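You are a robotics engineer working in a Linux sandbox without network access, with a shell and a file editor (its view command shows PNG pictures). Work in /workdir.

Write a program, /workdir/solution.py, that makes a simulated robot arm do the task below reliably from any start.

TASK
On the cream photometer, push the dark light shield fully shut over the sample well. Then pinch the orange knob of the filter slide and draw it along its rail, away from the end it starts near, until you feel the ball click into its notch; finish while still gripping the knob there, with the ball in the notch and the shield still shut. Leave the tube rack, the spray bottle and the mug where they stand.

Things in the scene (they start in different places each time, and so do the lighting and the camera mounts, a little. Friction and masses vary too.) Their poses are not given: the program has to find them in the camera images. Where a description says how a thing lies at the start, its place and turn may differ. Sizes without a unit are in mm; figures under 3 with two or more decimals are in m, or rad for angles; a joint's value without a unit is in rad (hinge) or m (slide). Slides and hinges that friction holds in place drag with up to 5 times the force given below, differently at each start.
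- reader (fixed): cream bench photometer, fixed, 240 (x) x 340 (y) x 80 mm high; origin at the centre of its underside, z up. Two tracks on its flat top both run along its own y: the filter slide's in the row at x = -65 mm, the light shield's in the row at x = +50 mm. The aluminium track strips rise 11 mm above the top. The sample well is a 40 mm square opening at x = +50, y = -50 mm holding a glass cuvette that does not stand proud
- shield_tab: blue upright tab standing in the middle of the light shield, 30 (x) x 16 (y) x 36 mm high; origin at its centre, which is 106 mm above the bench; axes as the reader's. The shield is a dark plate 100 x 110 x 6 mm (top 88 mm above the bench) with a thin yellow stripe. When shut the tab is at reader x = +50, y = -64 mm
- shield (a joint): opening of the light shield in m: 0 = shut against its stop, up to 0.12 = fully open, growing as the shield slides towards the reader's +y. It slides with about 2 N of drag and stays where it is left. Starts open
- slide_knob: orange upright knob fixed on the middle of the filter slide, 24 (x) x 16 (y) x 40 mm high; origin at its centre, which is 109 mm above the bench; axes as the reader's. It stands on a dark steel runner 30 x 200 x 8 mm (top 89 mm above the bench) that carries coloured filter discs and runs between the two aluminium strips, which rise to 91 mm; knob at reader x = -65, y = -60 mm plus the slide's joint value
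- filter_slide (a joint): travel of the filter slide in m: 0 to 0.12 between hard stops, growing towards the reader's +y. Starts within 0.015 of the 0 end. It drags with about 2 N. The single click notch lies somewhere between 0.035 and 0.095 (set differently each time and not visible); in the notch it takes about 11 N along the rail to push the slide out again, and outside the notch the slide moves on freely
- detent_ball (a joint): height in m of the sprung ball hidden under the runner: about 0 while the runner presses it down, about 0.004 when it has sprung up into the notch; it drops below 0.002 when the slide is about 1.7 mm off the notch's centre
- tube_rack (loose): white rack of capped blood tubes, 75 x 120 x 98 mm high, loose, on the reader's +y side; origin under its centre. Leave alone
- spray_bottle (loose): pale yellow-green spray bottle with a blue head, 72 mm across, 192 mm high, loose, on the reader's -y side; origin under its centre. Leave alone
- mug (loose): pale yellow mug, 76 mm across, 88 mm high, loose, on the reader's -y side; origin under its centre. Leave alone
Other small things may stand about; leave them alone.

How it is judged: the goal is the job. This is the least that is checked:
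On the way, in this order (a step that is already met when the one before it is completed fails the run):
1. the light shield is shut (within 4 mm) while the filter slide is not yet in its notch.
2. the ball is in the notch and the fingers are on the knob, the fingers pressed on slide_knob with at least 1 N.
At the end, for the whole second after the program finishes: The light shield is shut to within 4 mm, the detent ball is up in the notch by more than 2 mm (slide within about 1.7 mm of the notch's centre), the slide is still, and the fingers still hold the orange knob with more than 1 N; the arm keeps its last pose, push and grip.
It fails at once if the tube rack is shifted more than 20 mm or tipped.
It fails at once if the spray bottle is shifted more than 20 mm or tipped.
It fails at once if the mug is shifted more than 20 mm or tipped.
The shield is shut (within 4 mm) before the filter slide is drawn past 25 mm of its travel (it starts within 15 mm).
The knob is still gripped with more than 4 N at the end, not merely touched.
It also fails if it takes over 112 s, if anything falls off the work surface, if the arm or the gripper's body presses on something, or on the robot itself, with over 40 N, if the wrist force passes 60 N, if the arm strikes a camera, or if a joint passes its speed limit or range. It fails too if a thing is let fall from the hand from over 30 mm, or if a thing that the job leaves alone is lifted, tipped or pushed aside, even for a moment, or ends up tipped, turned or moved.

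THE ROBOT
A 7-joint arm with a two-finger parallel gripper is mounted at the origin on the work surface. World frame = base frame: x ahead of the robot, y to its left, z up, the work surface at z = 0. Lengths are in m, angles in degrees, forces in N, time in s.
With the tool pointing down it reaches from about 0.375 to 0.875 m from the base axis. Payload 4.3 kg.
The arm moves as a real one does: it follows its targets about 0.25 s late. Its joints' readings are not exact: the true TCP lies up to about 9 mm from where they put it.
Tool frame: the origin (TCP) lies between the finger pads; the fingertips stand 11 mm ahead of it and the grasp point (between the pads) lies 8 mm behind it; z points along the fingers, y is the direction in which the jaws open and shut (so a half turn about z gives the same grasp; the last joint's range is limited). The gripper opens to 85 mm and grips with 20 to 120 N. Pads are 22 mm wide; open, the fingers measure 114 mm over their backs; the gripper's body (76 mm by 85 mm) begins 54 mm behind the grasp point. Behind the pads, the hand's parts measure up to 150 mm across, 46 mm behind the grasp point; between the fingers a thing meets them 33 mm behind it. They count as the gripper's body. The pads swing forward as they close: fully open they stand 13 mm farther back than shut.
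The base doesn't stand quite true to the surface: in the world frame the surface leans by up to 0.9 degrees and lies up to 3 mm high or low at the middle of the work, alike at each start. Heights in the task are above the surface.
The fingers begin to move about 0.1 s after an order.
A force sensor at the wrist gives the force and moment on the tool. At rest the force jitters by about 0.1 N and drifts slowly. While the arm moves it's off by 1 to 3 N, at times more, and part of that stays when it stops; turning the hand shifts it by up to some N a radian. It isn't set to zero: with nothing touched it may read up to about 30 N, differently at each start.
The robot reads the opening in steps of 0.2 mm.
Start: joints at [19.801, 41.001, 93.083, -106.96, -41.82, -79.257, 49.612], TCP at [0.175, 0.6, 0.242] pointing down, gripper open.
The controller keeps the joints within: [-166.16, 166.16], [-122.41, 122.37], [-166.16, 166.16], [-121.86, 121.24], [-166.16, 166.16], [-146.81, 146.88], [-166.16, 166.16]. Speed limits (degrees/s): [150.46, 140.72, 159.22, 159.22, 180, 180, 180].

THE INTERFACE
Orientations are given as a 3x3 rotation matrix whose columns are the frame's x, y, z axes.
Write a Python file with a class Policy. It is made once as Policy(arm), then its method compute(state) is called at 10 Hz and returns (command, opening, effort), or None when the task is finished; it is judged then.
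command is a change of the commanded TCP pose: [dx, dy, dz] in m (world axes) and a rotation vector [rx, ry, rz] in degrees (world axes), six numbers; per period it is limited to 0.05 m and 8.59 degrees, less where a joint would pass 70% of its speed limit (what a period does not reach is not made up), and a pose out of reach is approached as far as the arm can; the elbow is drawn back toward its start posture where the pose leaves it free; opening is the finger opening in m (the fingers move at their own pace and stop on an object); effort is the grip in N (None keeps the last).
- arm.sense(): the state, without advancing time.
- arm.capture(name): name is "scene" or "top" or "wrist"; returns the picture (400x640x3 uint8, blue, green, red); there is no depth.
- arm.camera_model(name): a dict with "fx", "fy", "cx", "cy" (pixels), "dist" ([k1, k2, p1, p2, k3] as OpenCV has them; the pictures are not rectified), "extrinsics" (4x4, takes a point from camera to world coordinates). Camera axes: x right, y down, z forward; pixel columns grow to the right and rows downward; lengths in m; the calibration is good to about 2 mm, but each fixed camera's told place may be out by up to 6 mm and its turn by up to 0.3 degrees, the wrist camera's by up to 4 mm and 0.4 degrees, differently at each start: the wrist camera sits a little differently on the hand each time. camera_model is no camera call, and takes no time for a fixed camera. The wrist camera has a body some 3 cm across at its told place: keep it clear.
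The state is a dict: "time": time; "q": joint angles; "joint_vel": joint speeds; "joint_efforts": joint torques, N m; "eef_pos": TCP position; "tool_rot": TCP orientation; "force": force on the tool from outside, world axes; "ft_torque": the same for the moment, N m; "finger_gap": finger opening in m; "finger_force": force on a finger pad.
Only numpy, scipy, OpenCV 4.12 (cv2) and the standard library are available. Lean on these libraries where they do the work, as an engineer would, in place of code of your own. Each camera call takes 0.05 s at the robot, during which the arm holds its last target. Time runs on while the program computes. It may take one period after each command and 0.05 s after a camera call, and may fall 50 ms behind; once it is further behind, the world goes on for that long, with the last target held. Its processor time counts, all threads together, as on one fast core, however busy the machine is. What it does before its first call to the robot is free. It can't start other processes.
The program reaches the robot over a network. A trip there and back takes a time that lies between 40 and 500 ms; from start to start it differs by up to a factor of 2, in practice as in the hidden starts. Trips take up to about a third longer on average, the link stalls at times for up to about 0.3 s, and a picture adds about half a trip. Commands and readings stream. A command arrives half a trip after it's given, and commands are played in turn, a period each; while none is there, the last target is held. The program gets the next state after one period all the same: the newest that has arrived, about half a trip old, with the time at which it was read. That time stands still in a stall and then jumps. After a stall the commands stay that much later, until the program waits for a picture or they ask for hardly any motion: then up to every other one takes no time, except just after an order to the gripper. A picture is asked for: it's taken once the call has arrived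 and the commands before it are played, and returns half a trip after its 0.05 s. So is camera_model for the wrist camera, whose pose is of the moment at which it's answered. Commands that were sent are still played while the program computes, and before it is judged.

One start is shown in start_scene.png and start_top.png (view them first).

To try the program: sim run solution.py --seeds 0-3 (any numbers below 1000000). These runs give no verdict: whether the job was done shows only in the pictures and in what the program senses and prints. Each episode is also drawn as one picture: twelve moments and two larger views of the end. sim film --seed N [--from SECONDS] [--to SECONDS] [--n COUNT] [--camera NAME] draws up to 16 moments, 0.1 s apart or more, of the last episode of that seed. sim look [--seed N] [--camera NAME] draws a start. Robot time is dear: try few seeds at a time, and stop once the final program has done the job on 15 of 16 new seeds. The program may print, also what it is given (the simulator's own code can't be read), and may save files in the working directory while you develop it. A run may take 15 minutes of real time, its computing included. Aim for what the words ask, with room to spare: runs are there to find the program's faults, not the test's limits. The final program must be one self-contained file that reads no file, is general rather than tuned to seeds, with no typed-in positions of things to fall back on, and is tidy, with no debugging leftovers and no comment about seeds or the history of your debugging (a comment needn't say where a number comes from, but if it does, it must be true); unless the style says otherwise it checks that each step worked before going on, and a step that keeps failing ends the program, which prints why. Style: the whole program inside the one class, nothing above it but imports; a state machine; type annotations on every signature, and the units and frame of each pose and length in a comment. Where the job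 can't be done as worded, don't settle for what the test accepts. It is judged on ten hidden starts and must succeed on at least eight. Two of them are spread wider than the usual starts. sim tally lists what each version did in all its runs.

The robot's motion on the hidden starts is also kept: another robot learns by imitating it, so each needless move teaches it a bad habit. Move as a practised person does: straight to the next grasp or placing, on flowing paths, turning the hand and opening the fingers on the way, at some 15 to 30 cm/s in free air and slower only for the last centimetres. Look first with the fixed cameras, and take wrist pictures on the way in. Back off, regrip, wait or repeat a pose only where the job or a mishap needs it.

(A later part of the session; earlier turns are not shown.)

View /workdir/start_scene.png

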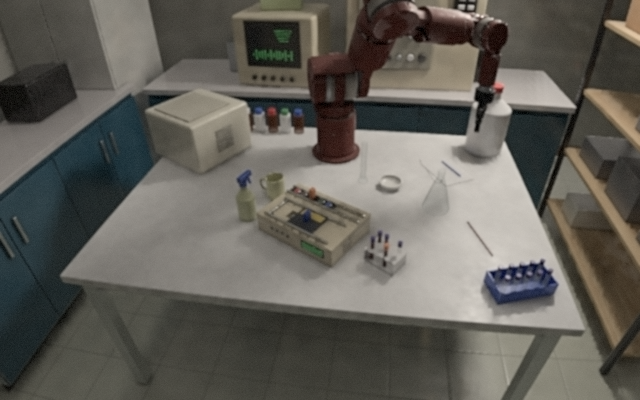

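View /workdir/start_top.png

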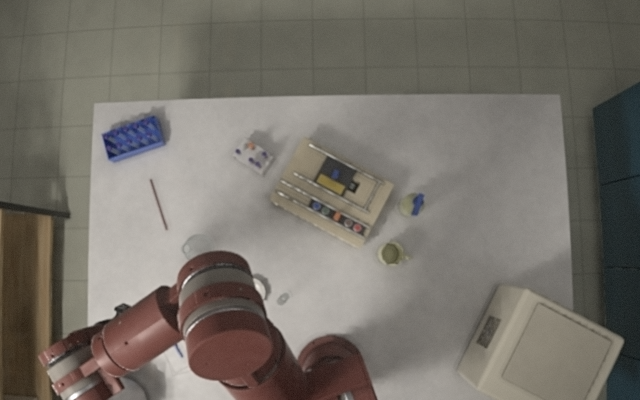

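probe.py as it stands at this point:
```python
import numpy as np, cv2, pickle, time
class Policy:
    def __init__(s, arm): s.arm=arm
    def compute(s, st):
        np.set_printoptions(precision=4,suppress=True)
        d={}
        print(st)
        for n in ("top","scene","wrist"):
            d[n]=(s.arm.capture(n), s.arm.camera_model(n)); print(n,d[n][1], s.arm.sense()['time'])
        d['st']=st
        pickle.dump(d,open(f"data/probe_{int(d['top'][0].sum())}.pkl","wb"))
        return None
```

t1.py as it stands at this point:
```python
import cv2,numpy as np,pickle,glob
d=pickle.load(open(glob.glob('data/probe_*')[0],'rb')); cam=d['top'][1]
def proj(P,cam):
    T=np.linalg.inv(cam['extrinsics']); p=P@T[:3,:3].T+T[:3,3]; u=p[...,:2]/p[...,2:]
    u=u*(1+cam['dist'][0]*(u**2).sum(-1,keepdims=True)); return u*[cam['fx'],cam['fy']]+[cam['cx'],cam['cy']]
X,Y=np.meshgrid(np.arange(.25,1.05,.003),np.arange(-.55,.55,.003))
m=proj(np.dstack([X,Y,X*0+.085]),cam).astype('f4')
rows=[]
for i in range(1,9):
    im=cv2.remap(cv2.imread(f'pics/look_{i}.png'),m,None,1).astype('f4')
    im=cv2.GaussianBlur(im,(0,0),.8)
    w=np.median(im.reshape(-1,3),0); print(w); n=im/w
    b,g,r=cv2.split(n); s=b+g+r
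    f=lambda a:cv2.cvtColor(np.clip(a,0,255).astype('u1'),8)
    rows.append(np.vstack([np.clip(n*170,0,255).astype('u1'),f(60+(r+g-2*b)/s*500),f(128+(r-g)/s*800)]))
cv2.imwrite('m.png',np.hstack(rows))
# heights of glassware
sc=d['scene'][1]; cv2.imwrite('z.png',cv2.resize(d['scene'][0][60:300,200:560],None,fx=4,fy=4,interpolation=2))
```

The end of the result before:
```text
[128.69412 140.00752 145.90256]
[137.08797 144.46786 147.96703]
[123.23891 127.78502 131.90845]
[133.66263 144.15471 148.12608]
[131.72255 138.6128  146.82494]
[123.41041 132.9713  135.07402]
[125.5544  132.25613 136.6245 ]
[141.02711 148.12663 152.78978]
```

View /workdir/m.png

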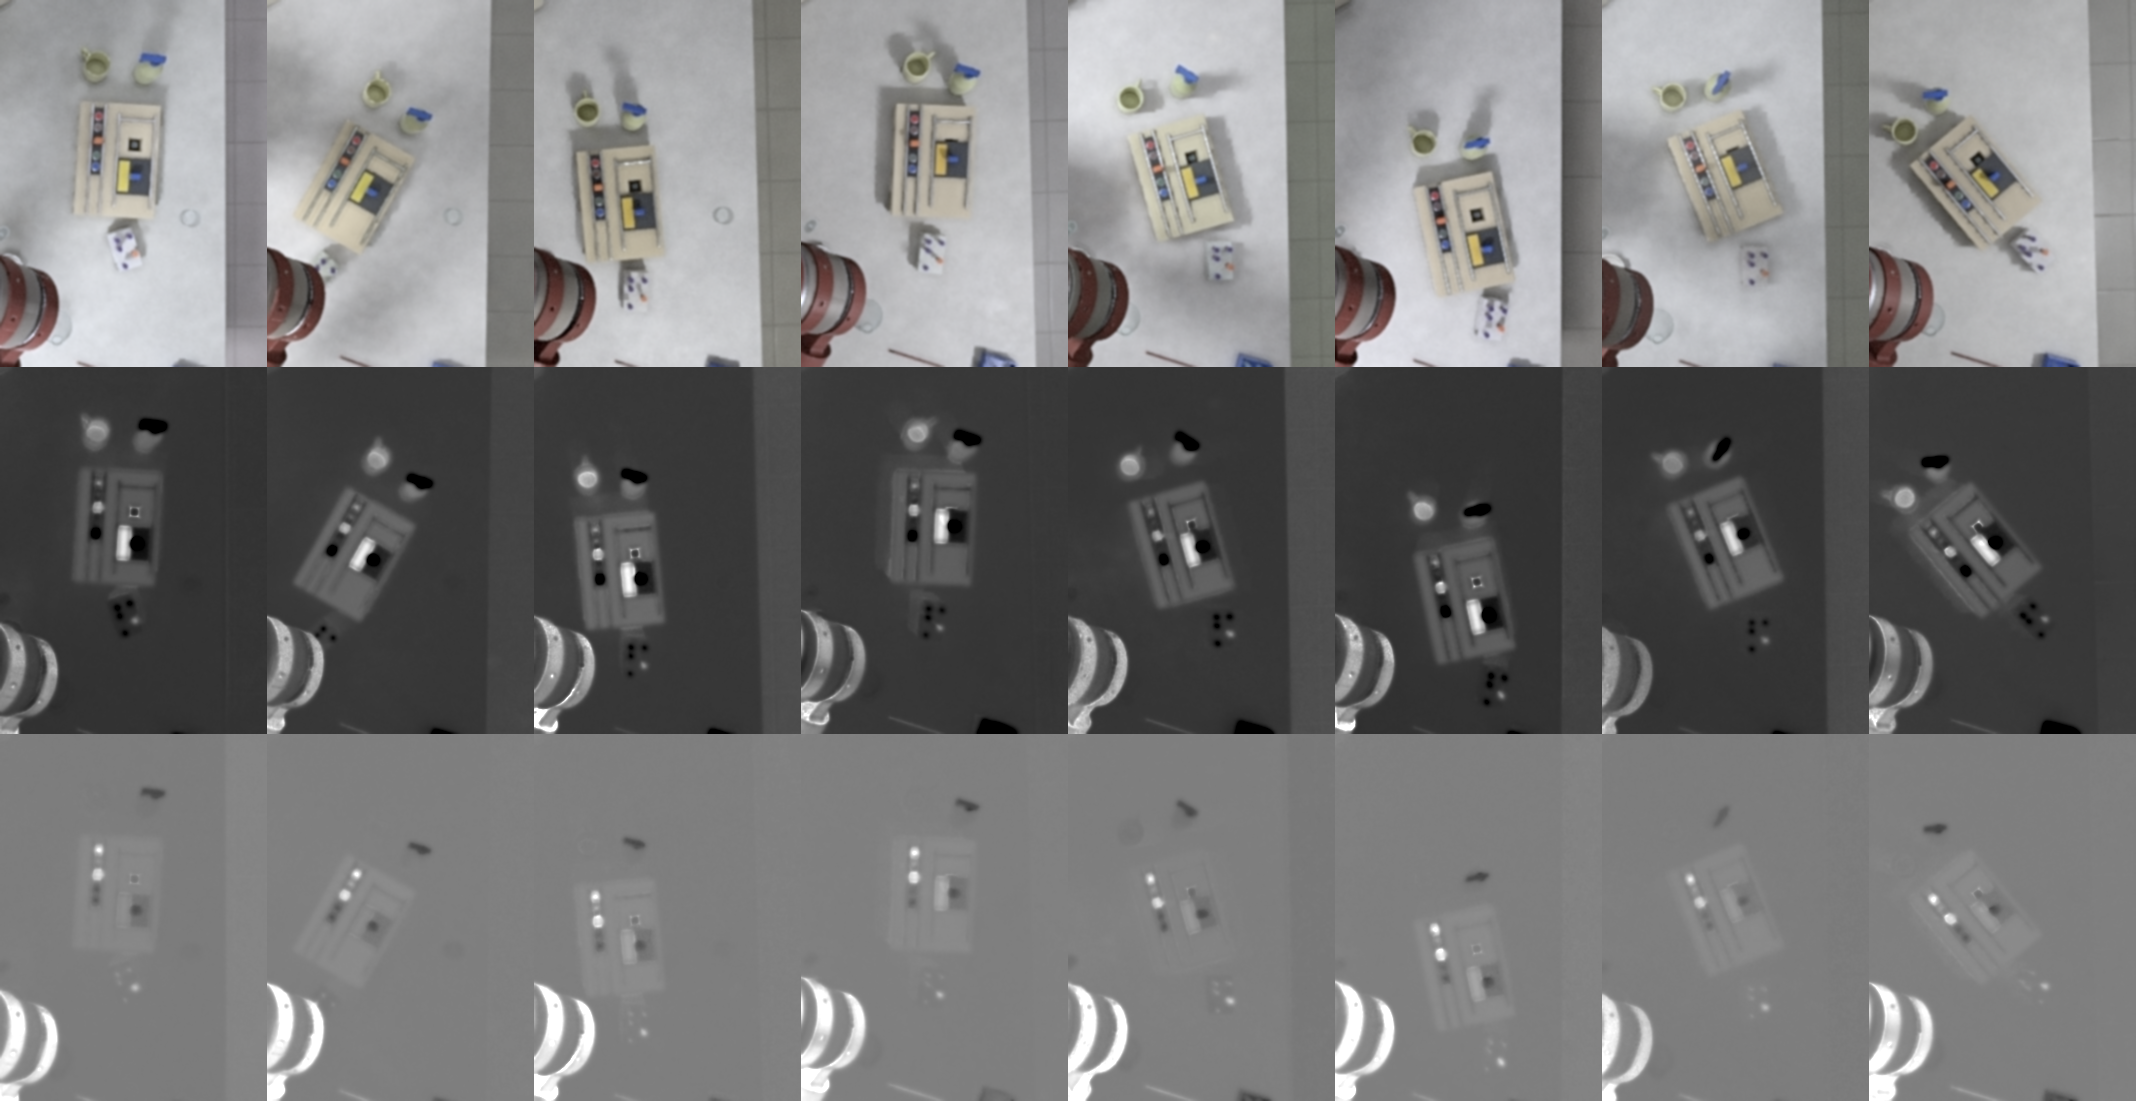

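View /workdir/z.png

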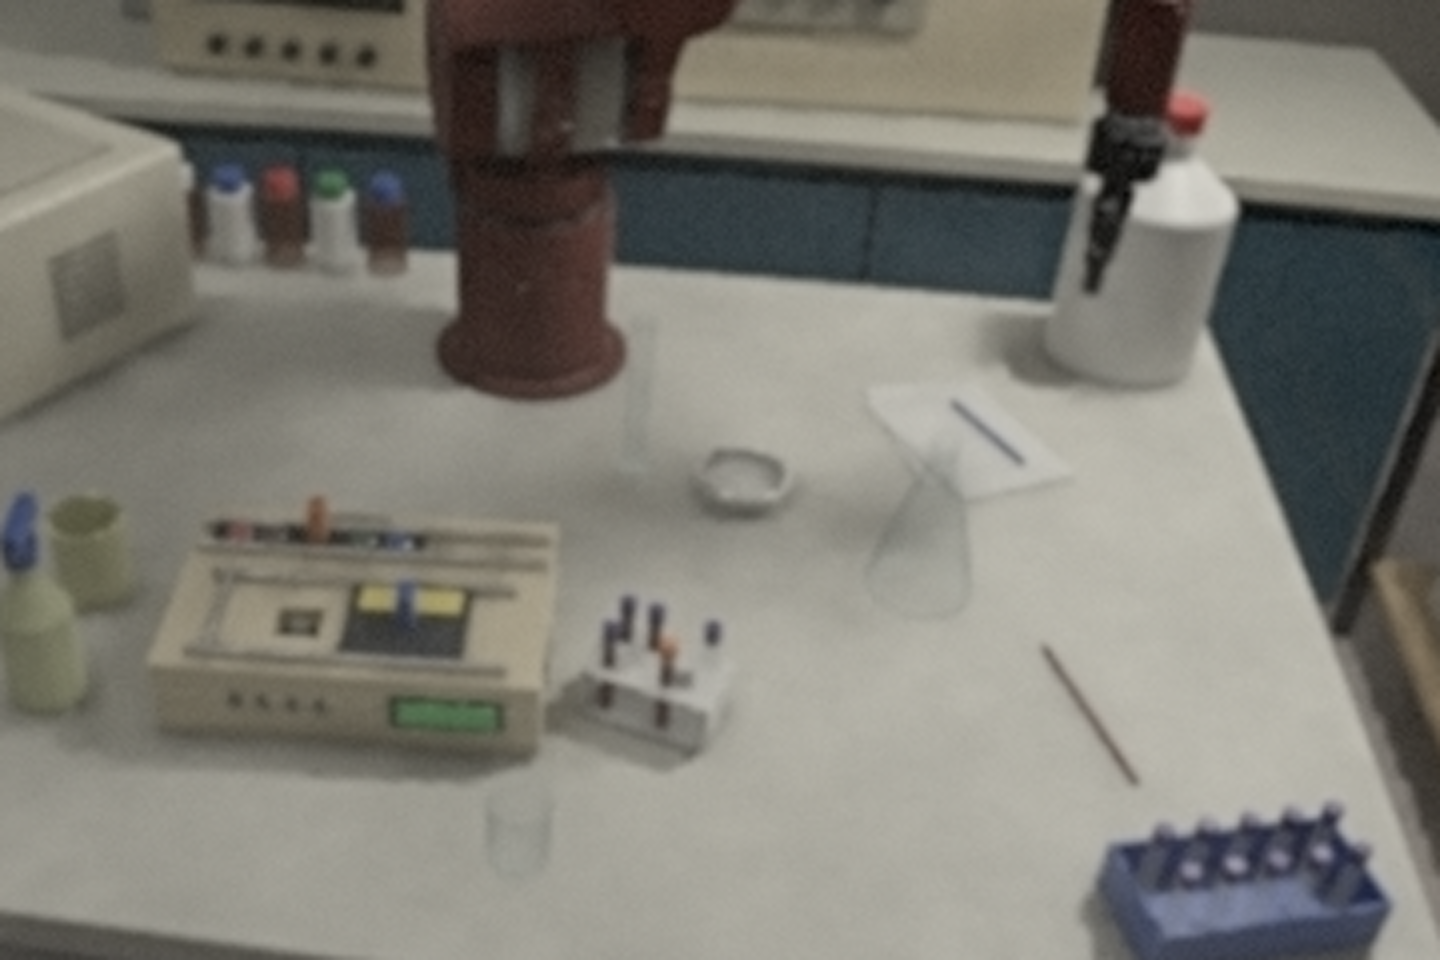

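```bash
cd /workdir; cat > probe.py <<'E'
import numpy as np, cv2, pickle
from scipy.spatial.transform import Rotation as Ro
def proj(P,cam):
    T=np.linalg.inv(cam['extrinsics']); p=P@T[:3,:3].T+T[:3,3]; u=p[...,:2]/p[...,2:]
    u=u*(1+cam['dist'][0]*(u**2).sum(-1,keepdims=True)); return u*[cam['fx'],cam['fy']]+[cam['cx'],cam['cy']]
def find(img,cam):
    X,Y=np.meshgrid(np.arange(.25,1.05,.003),np.arange(-.55,.55,.003))
    im=cv2.remap(img,proj(np.dstack([X,Y,X*0+.09]),cam).astype('f4'),None,1).astype('f4')
    b,g,r=cv2.split(im/np.median(im.reshape(-1,3),0)); s=b+g+r
    n,l,st,c=cv2.connectedComponentsWithStats((((g-b)/s>.13)&(r>g*1.08)&(r<g*1.4)).astype('u1'))
    k=1+st[1:,4].argmax(); P=np.c_[X[l==k],Y[l==k]]; c=P.mean(0); ex=np.linalg.svd(P-c,full_matrices=False)[2][1]; ex*=np.sign(ex[0])
    return c+.028*ex,ex
class Policy:
    def __init__(s, arm): s.arm=arm; s.g=s.run(); s.log=[]; s.pics=[]; s.op=.085
    def compute(s, st):
        s.st=st; r=next(s.g,None); s.log.append((st,s.p.copy()))
        if r is None: pickle.dump((s.log,s.pics),open(f"data/fly_{int(s.pics[0][0].sum())}.pkl","wb"))
        return r
    def move(s,p,R,T):
        n=int(T*10); d=p-s.p; rv=Ro.from_matrix(R@s.R.T).as_rotvec(degrees=True); u=np.linspace(0,1,n+1); s.R=R
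        for k in np.diff(3*u*u-2*u**3):
            s.p=s.p+k*d; yield np.r_[k*d,k*rv],s.op,40
    def hold(s,n):
        for i in range(n): yield np.zeros(6),s.op,40
    def pic(s,n):
        t=s.arm.sense(); im=s.arm.capture(n); a=s.arm.sense(); m=s.arm.camera_model(n); s.pics.append((im,m,a,s.arm.sense())); print(t['time'],a['time'],s.arm.sense()['time']); return im,m
    def run(s):
        s.p=s.st['eef_pos'].copy(); s.R=s.st['tool_rot']
        tab,ex=find(*s.pic('top')); print(tab,ex)
        ex=np.r_[ex,0]; ey=np.cross([0,0,1],ex); R=np.c_[ex,-ey,[0,0,-1]]; t=np.r_[tab,0]; z=np.array([0,0,1.])
        s.op=.045
        yield from s.move(t-.05*ex+.06*ey+.26*z,R,3); yield from s.hold(8); s.pic('wrist')
        yield from s.move(t-.05*ex+.03*ey+.2*z,R,1); yield from s.hold(8); s.pic('wrist')
        s.op=0
        yield from s.hold(12); s.pic('wrist')
        s.op=.045
        yield from s.move(t-.1*ex-.06*ey+.17*z,R,1); yield from s.hold(8); s.pic('wrist')
E
sim run probe.py --seeds 0-1; python3 -c "
import cv2,numpy as np,pickle,glob
np.set_printoptions(precision=4,suppress=True)
R=[]
for f in sorted(glob.glob('data/fly*')):
  log,p=pickle.load(open(f,'rb')); R.append(np.vstack([x[0] for x in p[1:]]))
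  for im,m,a,b in p[1:]:
    T=np.eye(4);T[:3,:3]=b['tool_rot'];T[:3,3]=b['eef_pos']; print((np.linalg.inv(T)@m['extrinsics'])[:3].ravel(),b['finger_gap'])
  for st,c in log[:62:2]: print(round(st['time'],2),c,(st['eef_pos']-c)*1e3,st['force'].round(1),st['q'].round())
cv2.imwrite('m.png',cv2.resize(np.hstack(R),None,fx=1.25,fy=1.25))"
```

View /workdir/m.png

```text
seed 0: stopped at 0.34 s: the program stopped with an error, or used up its computing time (0.34 s)
  peaks (forces smoothed over 0.04 s; joint_speed as a share of its limit): {'wrist_N': 0.03, 'joint_speed': 0.0}
  printed:
    Traceback (most recent call last):
      File "/workdir/probe.py", line 16, in compute
        s.st=st; r=next(s.g,None); s.log.append((st,s.p.copy()))
                   ~~~~^^^^^^^^^^
      File "/workdir/probe.py", line 32, in run
        yield from s.move(t-.05*ex+.06*ey+.26*z,R,3); yield from s.hold(8); s.pic('wrist')
        ^^^^^^^^^^^^^^^^^^^^^^^^^^^^^^^^^^^^^^^^^^^^
      File "/workdir/probe.py", line 20, in move
        n=int(T*10); d=p-s.p; rv=Ro.from_matrix(R@s.R.T).as_rotvec(degrees=True); u=np.linspace(0,1,n+1); s.R=R
                                 ~~~~~~~~~~~~~~^^^^^^^^^
      File "scipy/spatial/transform/_rotation.pyx", line 1143, in scipy.spatial.transform._rotation.Rotation.from_matrix
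    ValueError: Non-positive determinant (left-handed or null coordinate frame) in rotation matrix 0: [[0.00000000e+00 0.00000000e+00 0.00000000e+00]
     [0.00000000e+00 0.00000000e+00 0.00000000e+00]
     [4.66156438e-04 6.16246898e-04 9.99999701e-01]].
    0.0 0.2417 0.2417
    [ 0.6595 -0.103 ] [0. 0.]
seed 1: stopped at 0.31 s: the program stopped with an error, or used up its computing time (0.31 s)
  peaks (forces smoothed over 0.04 s; joint_speed as a share of its limit): {'wrist_N': 0.01, 'joint_speed': 0.0}
  printed:
    Traceback (most recent call last):
      File "/workdir/probe.py", line 16, in compute
        s.st=st; r=next(s.g,None); s.log.append((st,s.p.copy()))
                   ~~~~^^^^^^^^^^
      File "/workdir/probe.py", line 29, in run
        tab,ex=find(*s.pic('top')); print(tab,ex)
               ~~~~^^^^^^^^^^^^^^^
      File "/workdir/probe.py", line 11, in find
        k=1+st[1:,4].argmax(); P=np.c_[X[l==k],Y[l==k]]; c=P.mean(0); ex=np.linalg.svd(P-c,full_matrices=False)[2][1]; ex*=np.sign(ex[0])
            ~~~~~~~~~~~~~~~^^
    ValueError: attempt to get argmax of an empty sequence
    0.0 0.225 0.225
2 run
Traceback (most recent call last):
  File "<string>", line 10, in <module>
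    cv2.imwrite('m.png',cv2.resize(np.hstack(R),None,fx=1.25,fy=1.25))
                                   ~~~~~~~~~^^^
ValueError: need at least one array to concatenate
```

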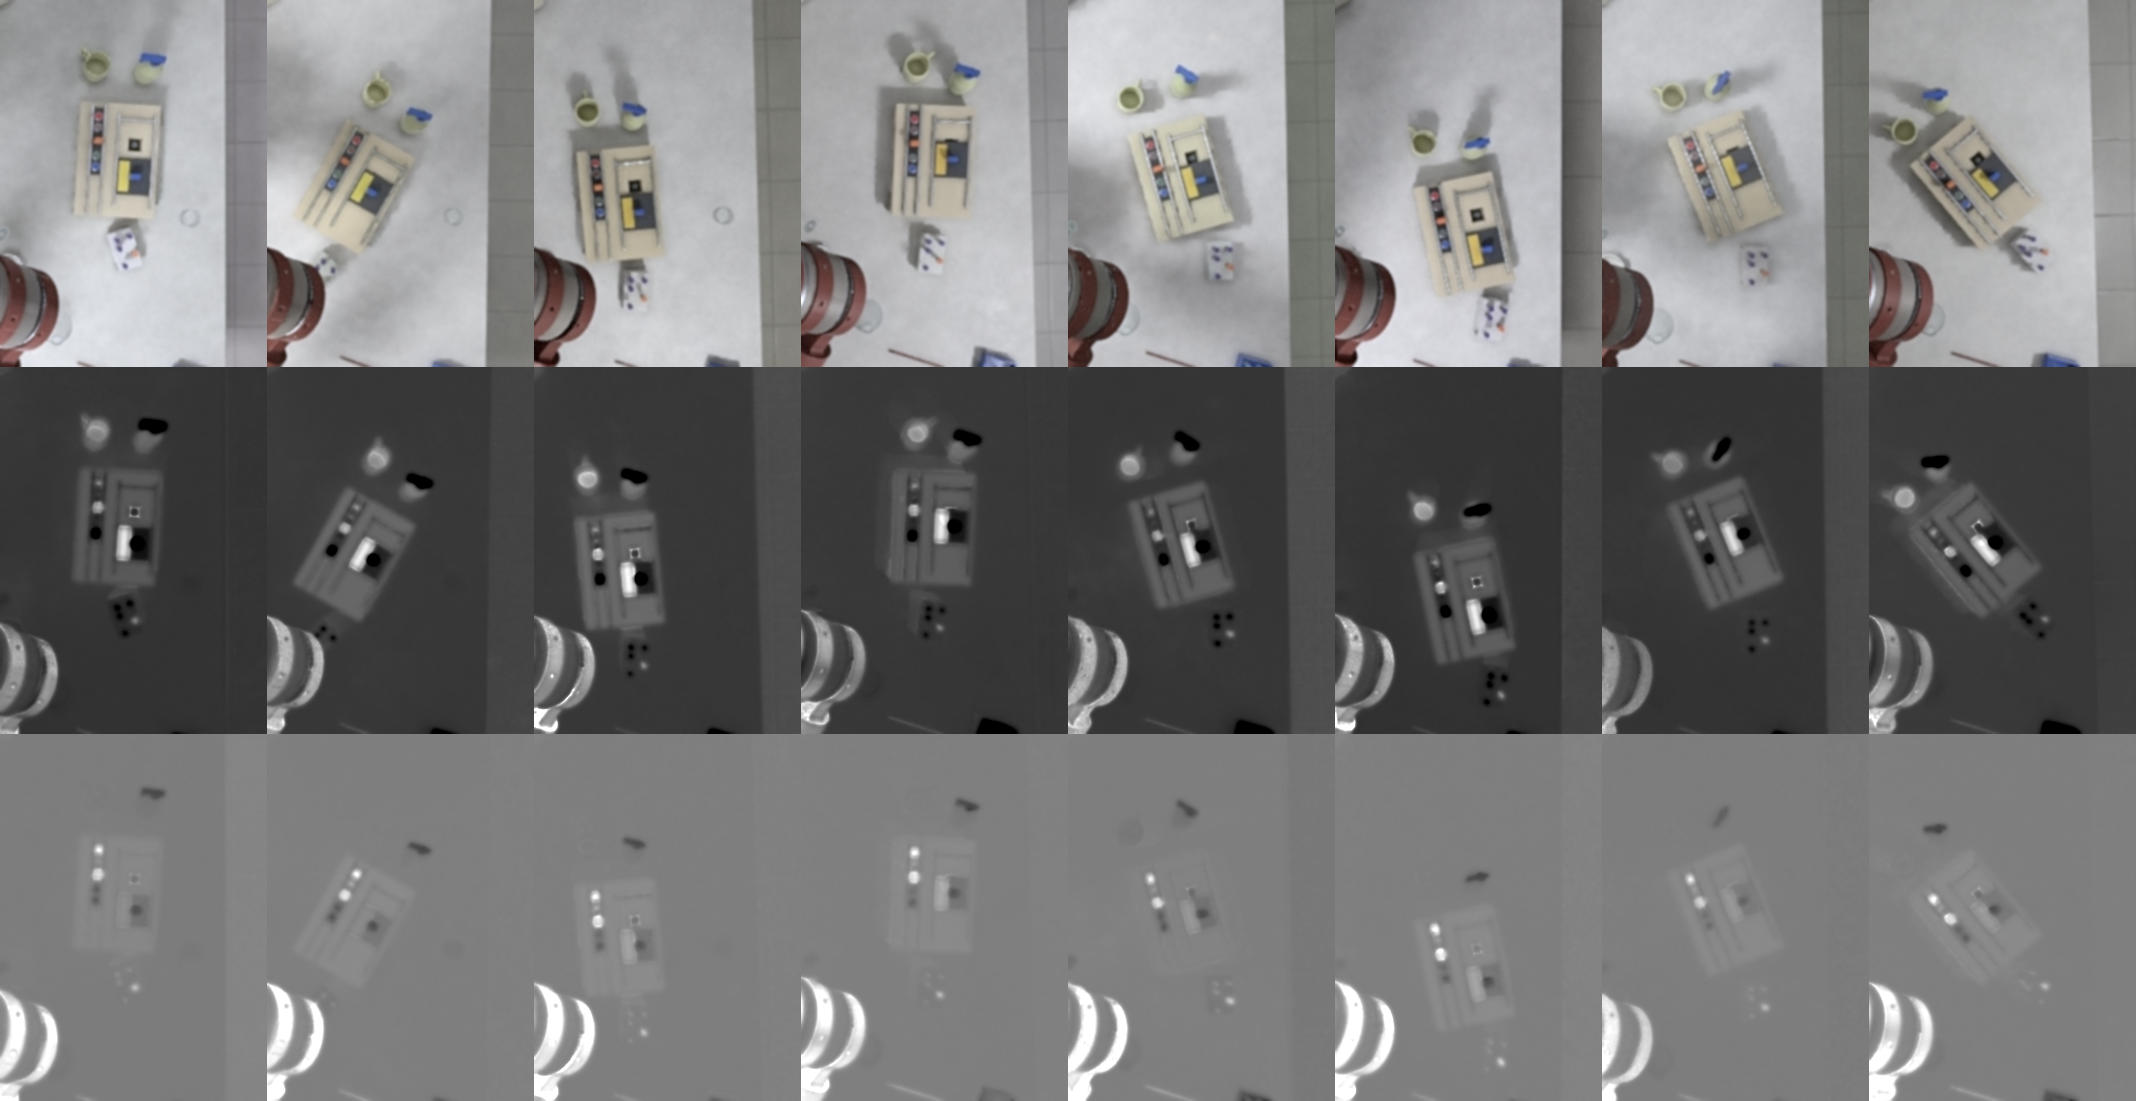

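```bash
cd /workdir; sed -i 's/((g-b)\/s>.13)&(r>g\*1.08)&(r<g\*1.4)/((g-b)\/s>.10)\&(r>g*1.05)\&(r<g*1.3)/' probe.py; cat > t2.py <<'E'
from probe import *
import glob
d=pickle.load(open(glob.glob('data/probe_*')[0],'rb')); cam=d['top'][1]
im=d['top'][0]; print(im[186:194,325], im[178,324:331], im[212,357:365], im[225,300])
for i in range(1,9): print(find(cv2.imread(f'pics/look_{i}.png'),cam))
E
python3 t2.py
```

```text
[[ 97 149 159]
 [ 93 158 171]
 [ 87 159 174]
 [ 83 160 175]
 [ 84 162 177]
 [ 89 165 180]
 [ 94 165 179]
 [ 99 161 173]] [[120  83  71]
 [133  89  74]
 [138  92  75]
 [132  88  73]
 [113  76  64]
 [ 80  53  44]
 [ 57  40  34]] [[ 71  88 122]
 [ 82 104 147]
 [ 79 106 155]
 [ 82 110 160]
 [ 81 107 154]
 [ 77  99 139]
 [ 48  64  93]
 [ 31  40  60]] [121 138 148]
(array([ 0.619, -0.073]), array([0., 0.]))
(array([0.52427467, 0.02901546]), array([ 0.58123819, -0.81373347]))
(array([0.55816665, 0.08289842]), array([ 0.99799368, -0.06331357]))
(array([ 0.69524466, -0.0743123 ]), array([0.99771968, 0.06749394]))
(array([ 0.63956137, -0.00897566]), array([ 0.96048261, -0.27834001]))
(array([0.69497438, 0.19127601]), array([ 0.97916739, -0.20305471]))
(array([ 0.66241663, -0.04680206]), array([ 0.92816496, -0.37216905]))
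(array([ 0.61670023, -0.02071232]), array([ 0.77910298, -0.62689596]))
/workdir/probe.py:10: RuntimeWarning: invalid value encountered in divide
  n,l,st,c=cv2.connectedComponentsWithStats((((g-b)/s>.10)&(r>g*1.05)&(r<g*1.3)).astype('u1'))
```

```bash
cd /workdir; sed -i 's/r>g\*1.05/r>g*1.0/' probe.py; python3 t2.py | tail -8 && sim run probe.py --seeds 0-1; cat > t3.py <<'E'
import cv2,numpy as np,pickle,glob
np.set_printoptions(precision=4,suppress=True,linewidth=200)
R=[]
for f in sorted(glob.glob('data/fly*')):
  log,p=pickle.load(open(f,'rb')); R.append(np.vstack([x[0] for x in p[1:]]))
  for im,m,a,b in p[1:]:
    T=np.eye(4);T[:3,:3]=b['tool_rot'];T[:3,3]=b['eef_pos']; print((np.linalg.inv(T)@m['extrinsics'])[:3].ravel(),b['finger_gap'])
  for st,c in log[:62:2]: print(round(st['time'],2),c,((st['eef_pos']-c)*1e3).round(1),st['force'].round(1),st['q'].round())
cv2.imwrite('m.png',cv2.resize(np.hstack(R),None,fx=1.25,fy=1.25))
E
python3 t3.py
```

View /workdir/m.png

```text
(array([ 0.64628364, -0.02168527]), array([0.99703814, 0.07690873]))
(array([0.55703791, 0.02342908]), array([0.86482851, 0.50206738]))
(array([0.55816665, 0.08289842]), array([ 0.99799368, -0.06331357]))
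(array([ 0.69524466, -0.0743123 ]), array([0.99771968, 0.06749394]))
(array([ 0.64004069, -0.00902808]), array([ 0.96027243, -0.27906425]))
(array([0.69497438, 0.19127601]), array([ 0.97916739, -0.20305471]))
(array([ 0.66217342, -0.04710544]), array([ 0.92894197, -0.37022535]))
(array([ 0.61673534, -0.02071534]), array([ 0.7765989 , -0.62999536]))
seed 0: ran (12.43 s)
  peaks (forces smoothed over 0.04 s; joint_speed as a share of its limit): {'wrist_N': 0.66, 'joint_speed': 0.39}
  printed:
    0.0 0.2417 0.2417
    [ 0.64616207 -0.02203818] [0.99749744 0.07070264]
    4.0417 4.4 4.5917
    6.4 6.7583 6.95
    8.15 8.5 8.6917
    10.4833 10.8417 11.0417
seed 1: ran (12.19 s)
  peaks (forces smoothed over 0.04 s; joint_speed as a share of its limit): {'wrist_N': 1.08, 'joint_speed': 0.59}
  printed:
    0.0 0.225 0.225
    [0.55218803 0.03955098] [0.87348474 0.48685153]
    4.025 4.3417 4.5167
    6.3083 6.6333 6.8167
    8.0167 8.3333 8.5083
    10.3083 10.6417 10.8083
seed 0 drawn, picture: /workdir/pics/film_5_0.png
seed 1 drawn, picture: /workdir/pics/film_5_1.png
2 run
[ 0.0003 -0.9638 -0.2665  0.0673  1.      0.0003 -0.0002  0.0077  0.0003 -0.2665  0.9638 -0.1319] 0.045034
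[ 0.0003 -0.9639 -0.2664  0.0673  1.      0.0004 -0.0003  0.0077  0.0004 -0.2664  0.9639 -0.1319] 0.045034
[ 0.0003 -0.9638 -0.2665  0.0673  1.      0.0004 -0.0002  0.0077  0.0003 -0.2665  0.9638 -0.1319] 0.0
[ 0.0003 -0.9638 -0.2665  0.0673  1.      0.0003 -0.0002  0.0077  0.0003 -0.2665  0.9638 -0.1319] 0.045034
0.0 [0.1763 0.5979 0.242 ] [-1.4  1.8 -0.1] [  3.6   6.9 -11.5] [  20.   41.   93. -107.  -42.  -79.   50.]
0.44 [0.1867 0.584  0.2424] [-11.7  15.8  -0.5] [  3.4   6.9 -11.5] [  20.   41.   93. -107.  -42.  -79.   50.]
0.65 [0.2059 0.5579 0.2433] [-30.8  41.9  -1.3] [  3.2   7.3 -11.5] [  20.   41.   93. -107.  -42.  -79.   50.]
0.85 [0.2325 0.5218 0.2444] [-52.7  72.1  -1.9] [  3.5   6.5 -11.3] [  19.   41.   93. -108.  -41.  -79.   50.]
1.05 [0.2651 0.4776 0.2458] [-70.6  95.9  -2.5] [  3.6   7.4 -11.3] [  15.   39.   95. -110.  -40.  -77.   51.]
1.25 [0.3021 0.4275 0.2474] [-85.1 116.9  -2.6] [  3.5   7.2 -11.4] [  10.   36.   96. -113.  -38.  -75.   52.]
1.44 [0.3421 0.3732 0.2492] [-97.6 134.3  -3.1] [  4.6   5.2 -11.9] [   3.   33.   99. -117.  -35.  -72.   53.]
1.65 [0.3835 0.317  0.251 ] [-106.2  144.3   -4.2] [ 5.4  7.7 -9.9] [  -6.   29.  100. -120.  -30.  -68.   51.]
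1.85 [0.425  0.2608 0.2528] [-111.3  148.3   -6.9] [  6.6   5.7 -12.8] [ -10.   20.   91. -122.  -22.  -61.   42.]
2.05 [0.4649 0.2066 0.2545] [-107.8  146.9   -3.8] [  8.4   6.2 -11. ] [ -12.   13.   81. -122.  -16.  -58.   34.]
2.25 [0.502  0.1564 0.2561] [-107.   141.5   -5.4] [  7.5   5.2 -10.1] [ -16.   11.   75. -122.  -14.  -57.   29.]
2.45 [0.5345 0.1123 0.2575] [-99.7 131.7  -5.1] [  6.8   6.  -12.1] [ -22.   11.   72. -121.  -13.  -57.   27.]
2.65 [0.5612 0.0762 0.2587] [-87.8 117.1  -3.7] [  8.    4.  -11.2] [ -26.   13.   69. -118.  -14.  -58.   27.]
2.84 [0.5804 0.0501 0.2595] [-73.1  97.4  -3.1] [  7.3   3.4 -11.3] [ -29.   15.   66. -115.  -16.  -59.   27.]
3.04 [0.5907 0.0361 0.2599] [-49.2  69.   -1.4] [ 7.7  3.  -9.8] [ -32.   18.   64. -112.  -19.  -61.   27.]
3.25 [0.592  0.0343 0.26  ] [-25.2  36.6  -1. ] [  8.2   2.2 -11. ] [ -34.   21.   63. -108.  -21.  -63.   28.]
3.45 [0.592  0.0343 0.26  ] [-9.4 11.3 -0.6] [  7.6   2.1 -10.6] [ -36.   23.   63. -106.  -22.  -65.   30.]
3.64 [0.592  0.0343 0.26  ] [-2.3  3.6  0.2] [  7.7   2.2 -12.5] [ -38.   24.   65. -106.  -23.  -66.   31.]
3.85 [0.592  0.0343 0.26  ] [1.1 1.7 1.9] [  8.2   2.3 -11.4] [ -40.   24.   67. -106.  -24.  -66.   32.]
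4.04 [0.5921 0.0334 0.2583] [2.3 1.8 4.1] [  8.    2.7 -11.1] [ -41.   24.   69. -106.  -25.  -66.   33.]
4.79 [0.5925 0.0278 0.247 ] [-0.4  6.6 13.4] [  7.8   2.4 -11.8] [ -43.   25.   72. -107.  -26.  -67.   34.]
5.0 [0.5931 0.0193 0.23  ] [-0.9 15.  30.1] [  8.    2.4 -11.4] [ -43.   25.   73. -107.  -26.  -67.   34.]
5.19 [0.5937 0.0108 0.213 ] [-2.7 19.5 41.7] [  7.3   1.2 -11.4] [ -44.   26.   73. -108.  -27.  -67.   35.]
5.4 [0.5941 0.0052 0.2017] [-1.9 18.5 38.2] [  7.3   3.2 -12.7] [ -45.   27.   74. -109.  -29.  -66.   36.]
5.6 [0.5942 0.0044 0.2   ] [-0.8 13.2 23.8] [  7.7   2.8 -11.1] [ -45.   29.   74. -110.  -31.  -64.   37.]
5.8 [0.5942 0.0044 0.2   ] [-0.5  5.4  9.2] [  8.4   2.3 -11.5] [ -45.   30.   73. -111.  -32.  -63.   37.]
5.99 [0.5942 0.0044 0.2   ] [-0.4  1.1  2.2] [  8.5   3.  -11.6] [ -45.   31.   73. -112.  -33.  -63.   37.]
6.2 [0.5942 0.0044 0.2   ] [-0.2 -1.2  0.8] [  8.    2.4 -11.4] [ -46.   31.   73. -112.  -34.  -63.   38.]
6.4 [0.5942 0.0044 0.2   ] [ 0.1 -0.3  0.6] [  8.    2.5 -11.8] [ -46.   31.   73. -112.  -34.  -63.   38.]
7.15 [0.5942 0.0044 0.2   ] [0.2 0.4 0.4] [  7.7   2.6 -11.7] [ -46.   31.   74. -112.  -34.  -63.   38.]
7.35 [0.5942 0.0044 0.2   ] [0.1 0.3 0.5] [  8.1   2.8 -11.6] [ -46.   31.   74. -112.  -34.  -63.   38.]
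[ 0.0003 -0.9638 -0.2665  0.0673  1.      0.0003 -0.0002  0.0077  0.0003 -0.2665  0.9638 -0.1319] 0.045034
[ 0.0003 -0.9638 -0.2665  0.0673  1.      0.0003 -0.0002  0.0077  0.0003 -0.2665  0.9638 -0.1319] 0.045034
[ 0.0003 -0.9638 -0.2665  0.0673  1.      0.0003 -0.0002  0.0077  0.0003 -0.2665  0.9638 -0.1319] 0.0
[ 0.0003 -0.9638 -0.2665  0.0673  1.      0.0003 -0.0002  0.0077  0.0003 -0.2665  0.9638 -0.1319] 0.045034
0.0 [0.176  0.5981 0.242 ] [-1.   1.7 -0.1] [ 1.  -6.6 -3. ] [  20.   41.   93. -107.  -42.  -79.   50.]
0.42 [0.1835 0.5849 0.2424] [-8.5 14.9 -0.5] [ 1.  -6.6 -3.1] [  20.   41.   93. -107.  -42.  -79.   50.]
0.62 [0.1975 0.5604 0.2432] [-22.4  39.4  -1.3] [ 0.9 -6.3 -3.3] [  20.   41.   93. -107.  -42.  -79.   50.]
0.82 [0.217  0.5264 0.2444] [-38.2  66.8  -1.9] [ 0.5 -6.  -3.3] [  19.   40.   94. -108.  -41.  -79.   50.]
1.02 [0.2407 0.4848 0.2458] [-50.4  88.2  -2.4] [ 0.2 -6.7 -3. ] [  15.   39.   95. -111.  -40.  -77.   50.]
1.23 [0.2677 0.4376 0.2474] [-60.7 107.9  -2.5] [-0.3 -6.2 -2.8] [  10.   36.   97. -114.  -38.  -75.   51.]
1.43 [0.2969 0.3866 0.2492] [-69.5 123.   -3. ] [ 3.2 -5.6 -3.8] [   3.   33.  100. -118.  -35.  -72.   51.]
1.62 [0.3271 0.3337 0.251 ] [-81.  133.1  -7.3] [-1.  -4.9 -4.3] [  -2.   26.   97. -121.  -27.  -65.   44.]
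1.82 [0.3574 0.2808 0.2528] [-75.5 131.5  -8.2] [ 1.5 -5.7 -0.6] [  -0.   14.   81. -122.  -17.  -58.   31.]
2.02 [0.3866 0.2298 0.2545] [-75.  133.6  -4.9] [-0.7 -6.9 -3.6] [   4.    9.   64. -122.  -11.  -55.   20.]
2.23 [0.4136 0.1826 0.2561] [-74.3 129.5  -5.5] [ 2.7 -5.8 -3.5] [   5.    8.   53. -122.   -8.  -54.   13.]
2.42 [0.4373 0.141  0.2575] [-72.  120.3  -5.9] [-0.8 -8.1 -2.8] [   3.    7.   47. -122.   -6.  -54.    7.]
2.62 [0.4568 0.107  0.2587] [-63.9 105.1  -5.4] [-0.6 -6.5 -1.3] [  -1.    7.   43. -121.   -6.  -54.    3.]
2.82 [0.4708 0.0825 0.2595] [-52.3  88.6  -3.4] [-1.9 -8.  -1.1] [  -5.    7.   40. -120.   -6.  -54.    0.]
3.02 [0.4783 0.0694 0.2599] [-38.   62.3  -3. ] [-1.1 -8.4 -3.1] [  -9.    9.   38. -118.   -6.  -55.   -2.]
3.23 [0.4793 0.0676 0.26  ] [-18.9  33.1  -1.3] [ 0.1 -7.1 -4. ] [ -12.   10.   36. -116.   -7.  -56.   -4.]
3.42 [0.4793 0.0676 0.26  ] [-7.6 13.2 -1.2] [-0.2 -7.  -2.8] [ -13.   11.   35. -115.   -8.  -56.   -5.]
3.62 [0.4793 0.0676 0.26  ] [-2.9  4.7 -0.5] [-1.2 -7.5 -3.7] [ -14.   11.   35. -114.   -8.  -57.   -5.]
3.83 [0.4793 0.0676 0.26  ] [-1.9  3.  -0.2] [-1.6 -6.9 -3.5] [ -14.   11.   35. -114.   -8.  -57.   -5.]
4.03 [0.4797 0.0669 0.2583] [-2.   3.   1.4] [-2.2 -7.  -3.2] [ -14.   11.   35. -114.   -8.  -57.   -5.]
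4.71 [0.4825 0.062  0.247 ] [-4.5  7.4 12.7] [-1.8 -7.2 -3.2] [ -14.   11.   35. -114.   -8.  -57.   -5.]
4.92 [0.4866 0.0545 0.23  ] [-8.6 14.3 29.3] [-1.8 -6.9 -3.2] [ -14.   11.   35. -114.   -8.  -57.   -5.]
5.11 [0.4908 0.0471 0.213 ] [-8.4 19.6 42.1] [-1.2 -6.8 -2.4] [ -14.   12.   35. -114.   -8.  -56.   -5.]
5.32 [0.4935 0.0421 0.2017] [-9.4 17.8 37.1] [-2.5 -7.4 -2.4] [ -15.   14.   34. -115.   -9.  -54.   -5.]
5.52 [0.4939 0.0414 0.2   ] [-6.9 11.  21.1] [-1.7 -7.1 -2.1] [ -15.   15.   34. -116.  -11.  -52.   -5.]
5.72 [0.4939 0.0414 0.2   ] [-3.5  5.   7.4] [-2.2 -7.3 -4. ] [ -15.   17.   33. -117.  -12.  -50.   -5.]
5.92 [0.4939 0.0414 0.2   ] [-2.1  2.4  1.2] [-2.  -7.  -3.4] [ -15.   17.   33. -117.  -12.  -49.   -5.]
6.12 [0.4939 0.0414 0.2   ] [-1.1  2.1  0.7] [-1.7 -6.9 -2.9] [ -15.   17.   33. -117.  -12.  -49.   -5.]
6.31 [0.4939 0.0414 0.2   ] [-1.2  1.8  0.2] [-1.8 -7.1 -2.9] [ -15.   17.   33. -117.  -13.  -49.   -5.]
7.02 [0.4939 0.0414 0.2   ] [-1.4  1.8 -0.3] [-1.7 -7.  -2.8] [ -15.   18.   33. -117.  -13.  -49.   -5.]
7.21 [0.4939 0.0414 0.2   ] [-1.4  1.6 -0.3] [-1.9 -7.2 -3.2] [ -15.   18.   33. -117.  -13.  -49.   -5.]
/workdir/probe.py:10: RuntimeWarning: invalid value encountered in divide
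  n,l,st,c=cv2.connectedComponentsWithStats((((g-b)/s>.10)&(r>g*1.0)&(r<g*1.3)).astype('u1'))
```

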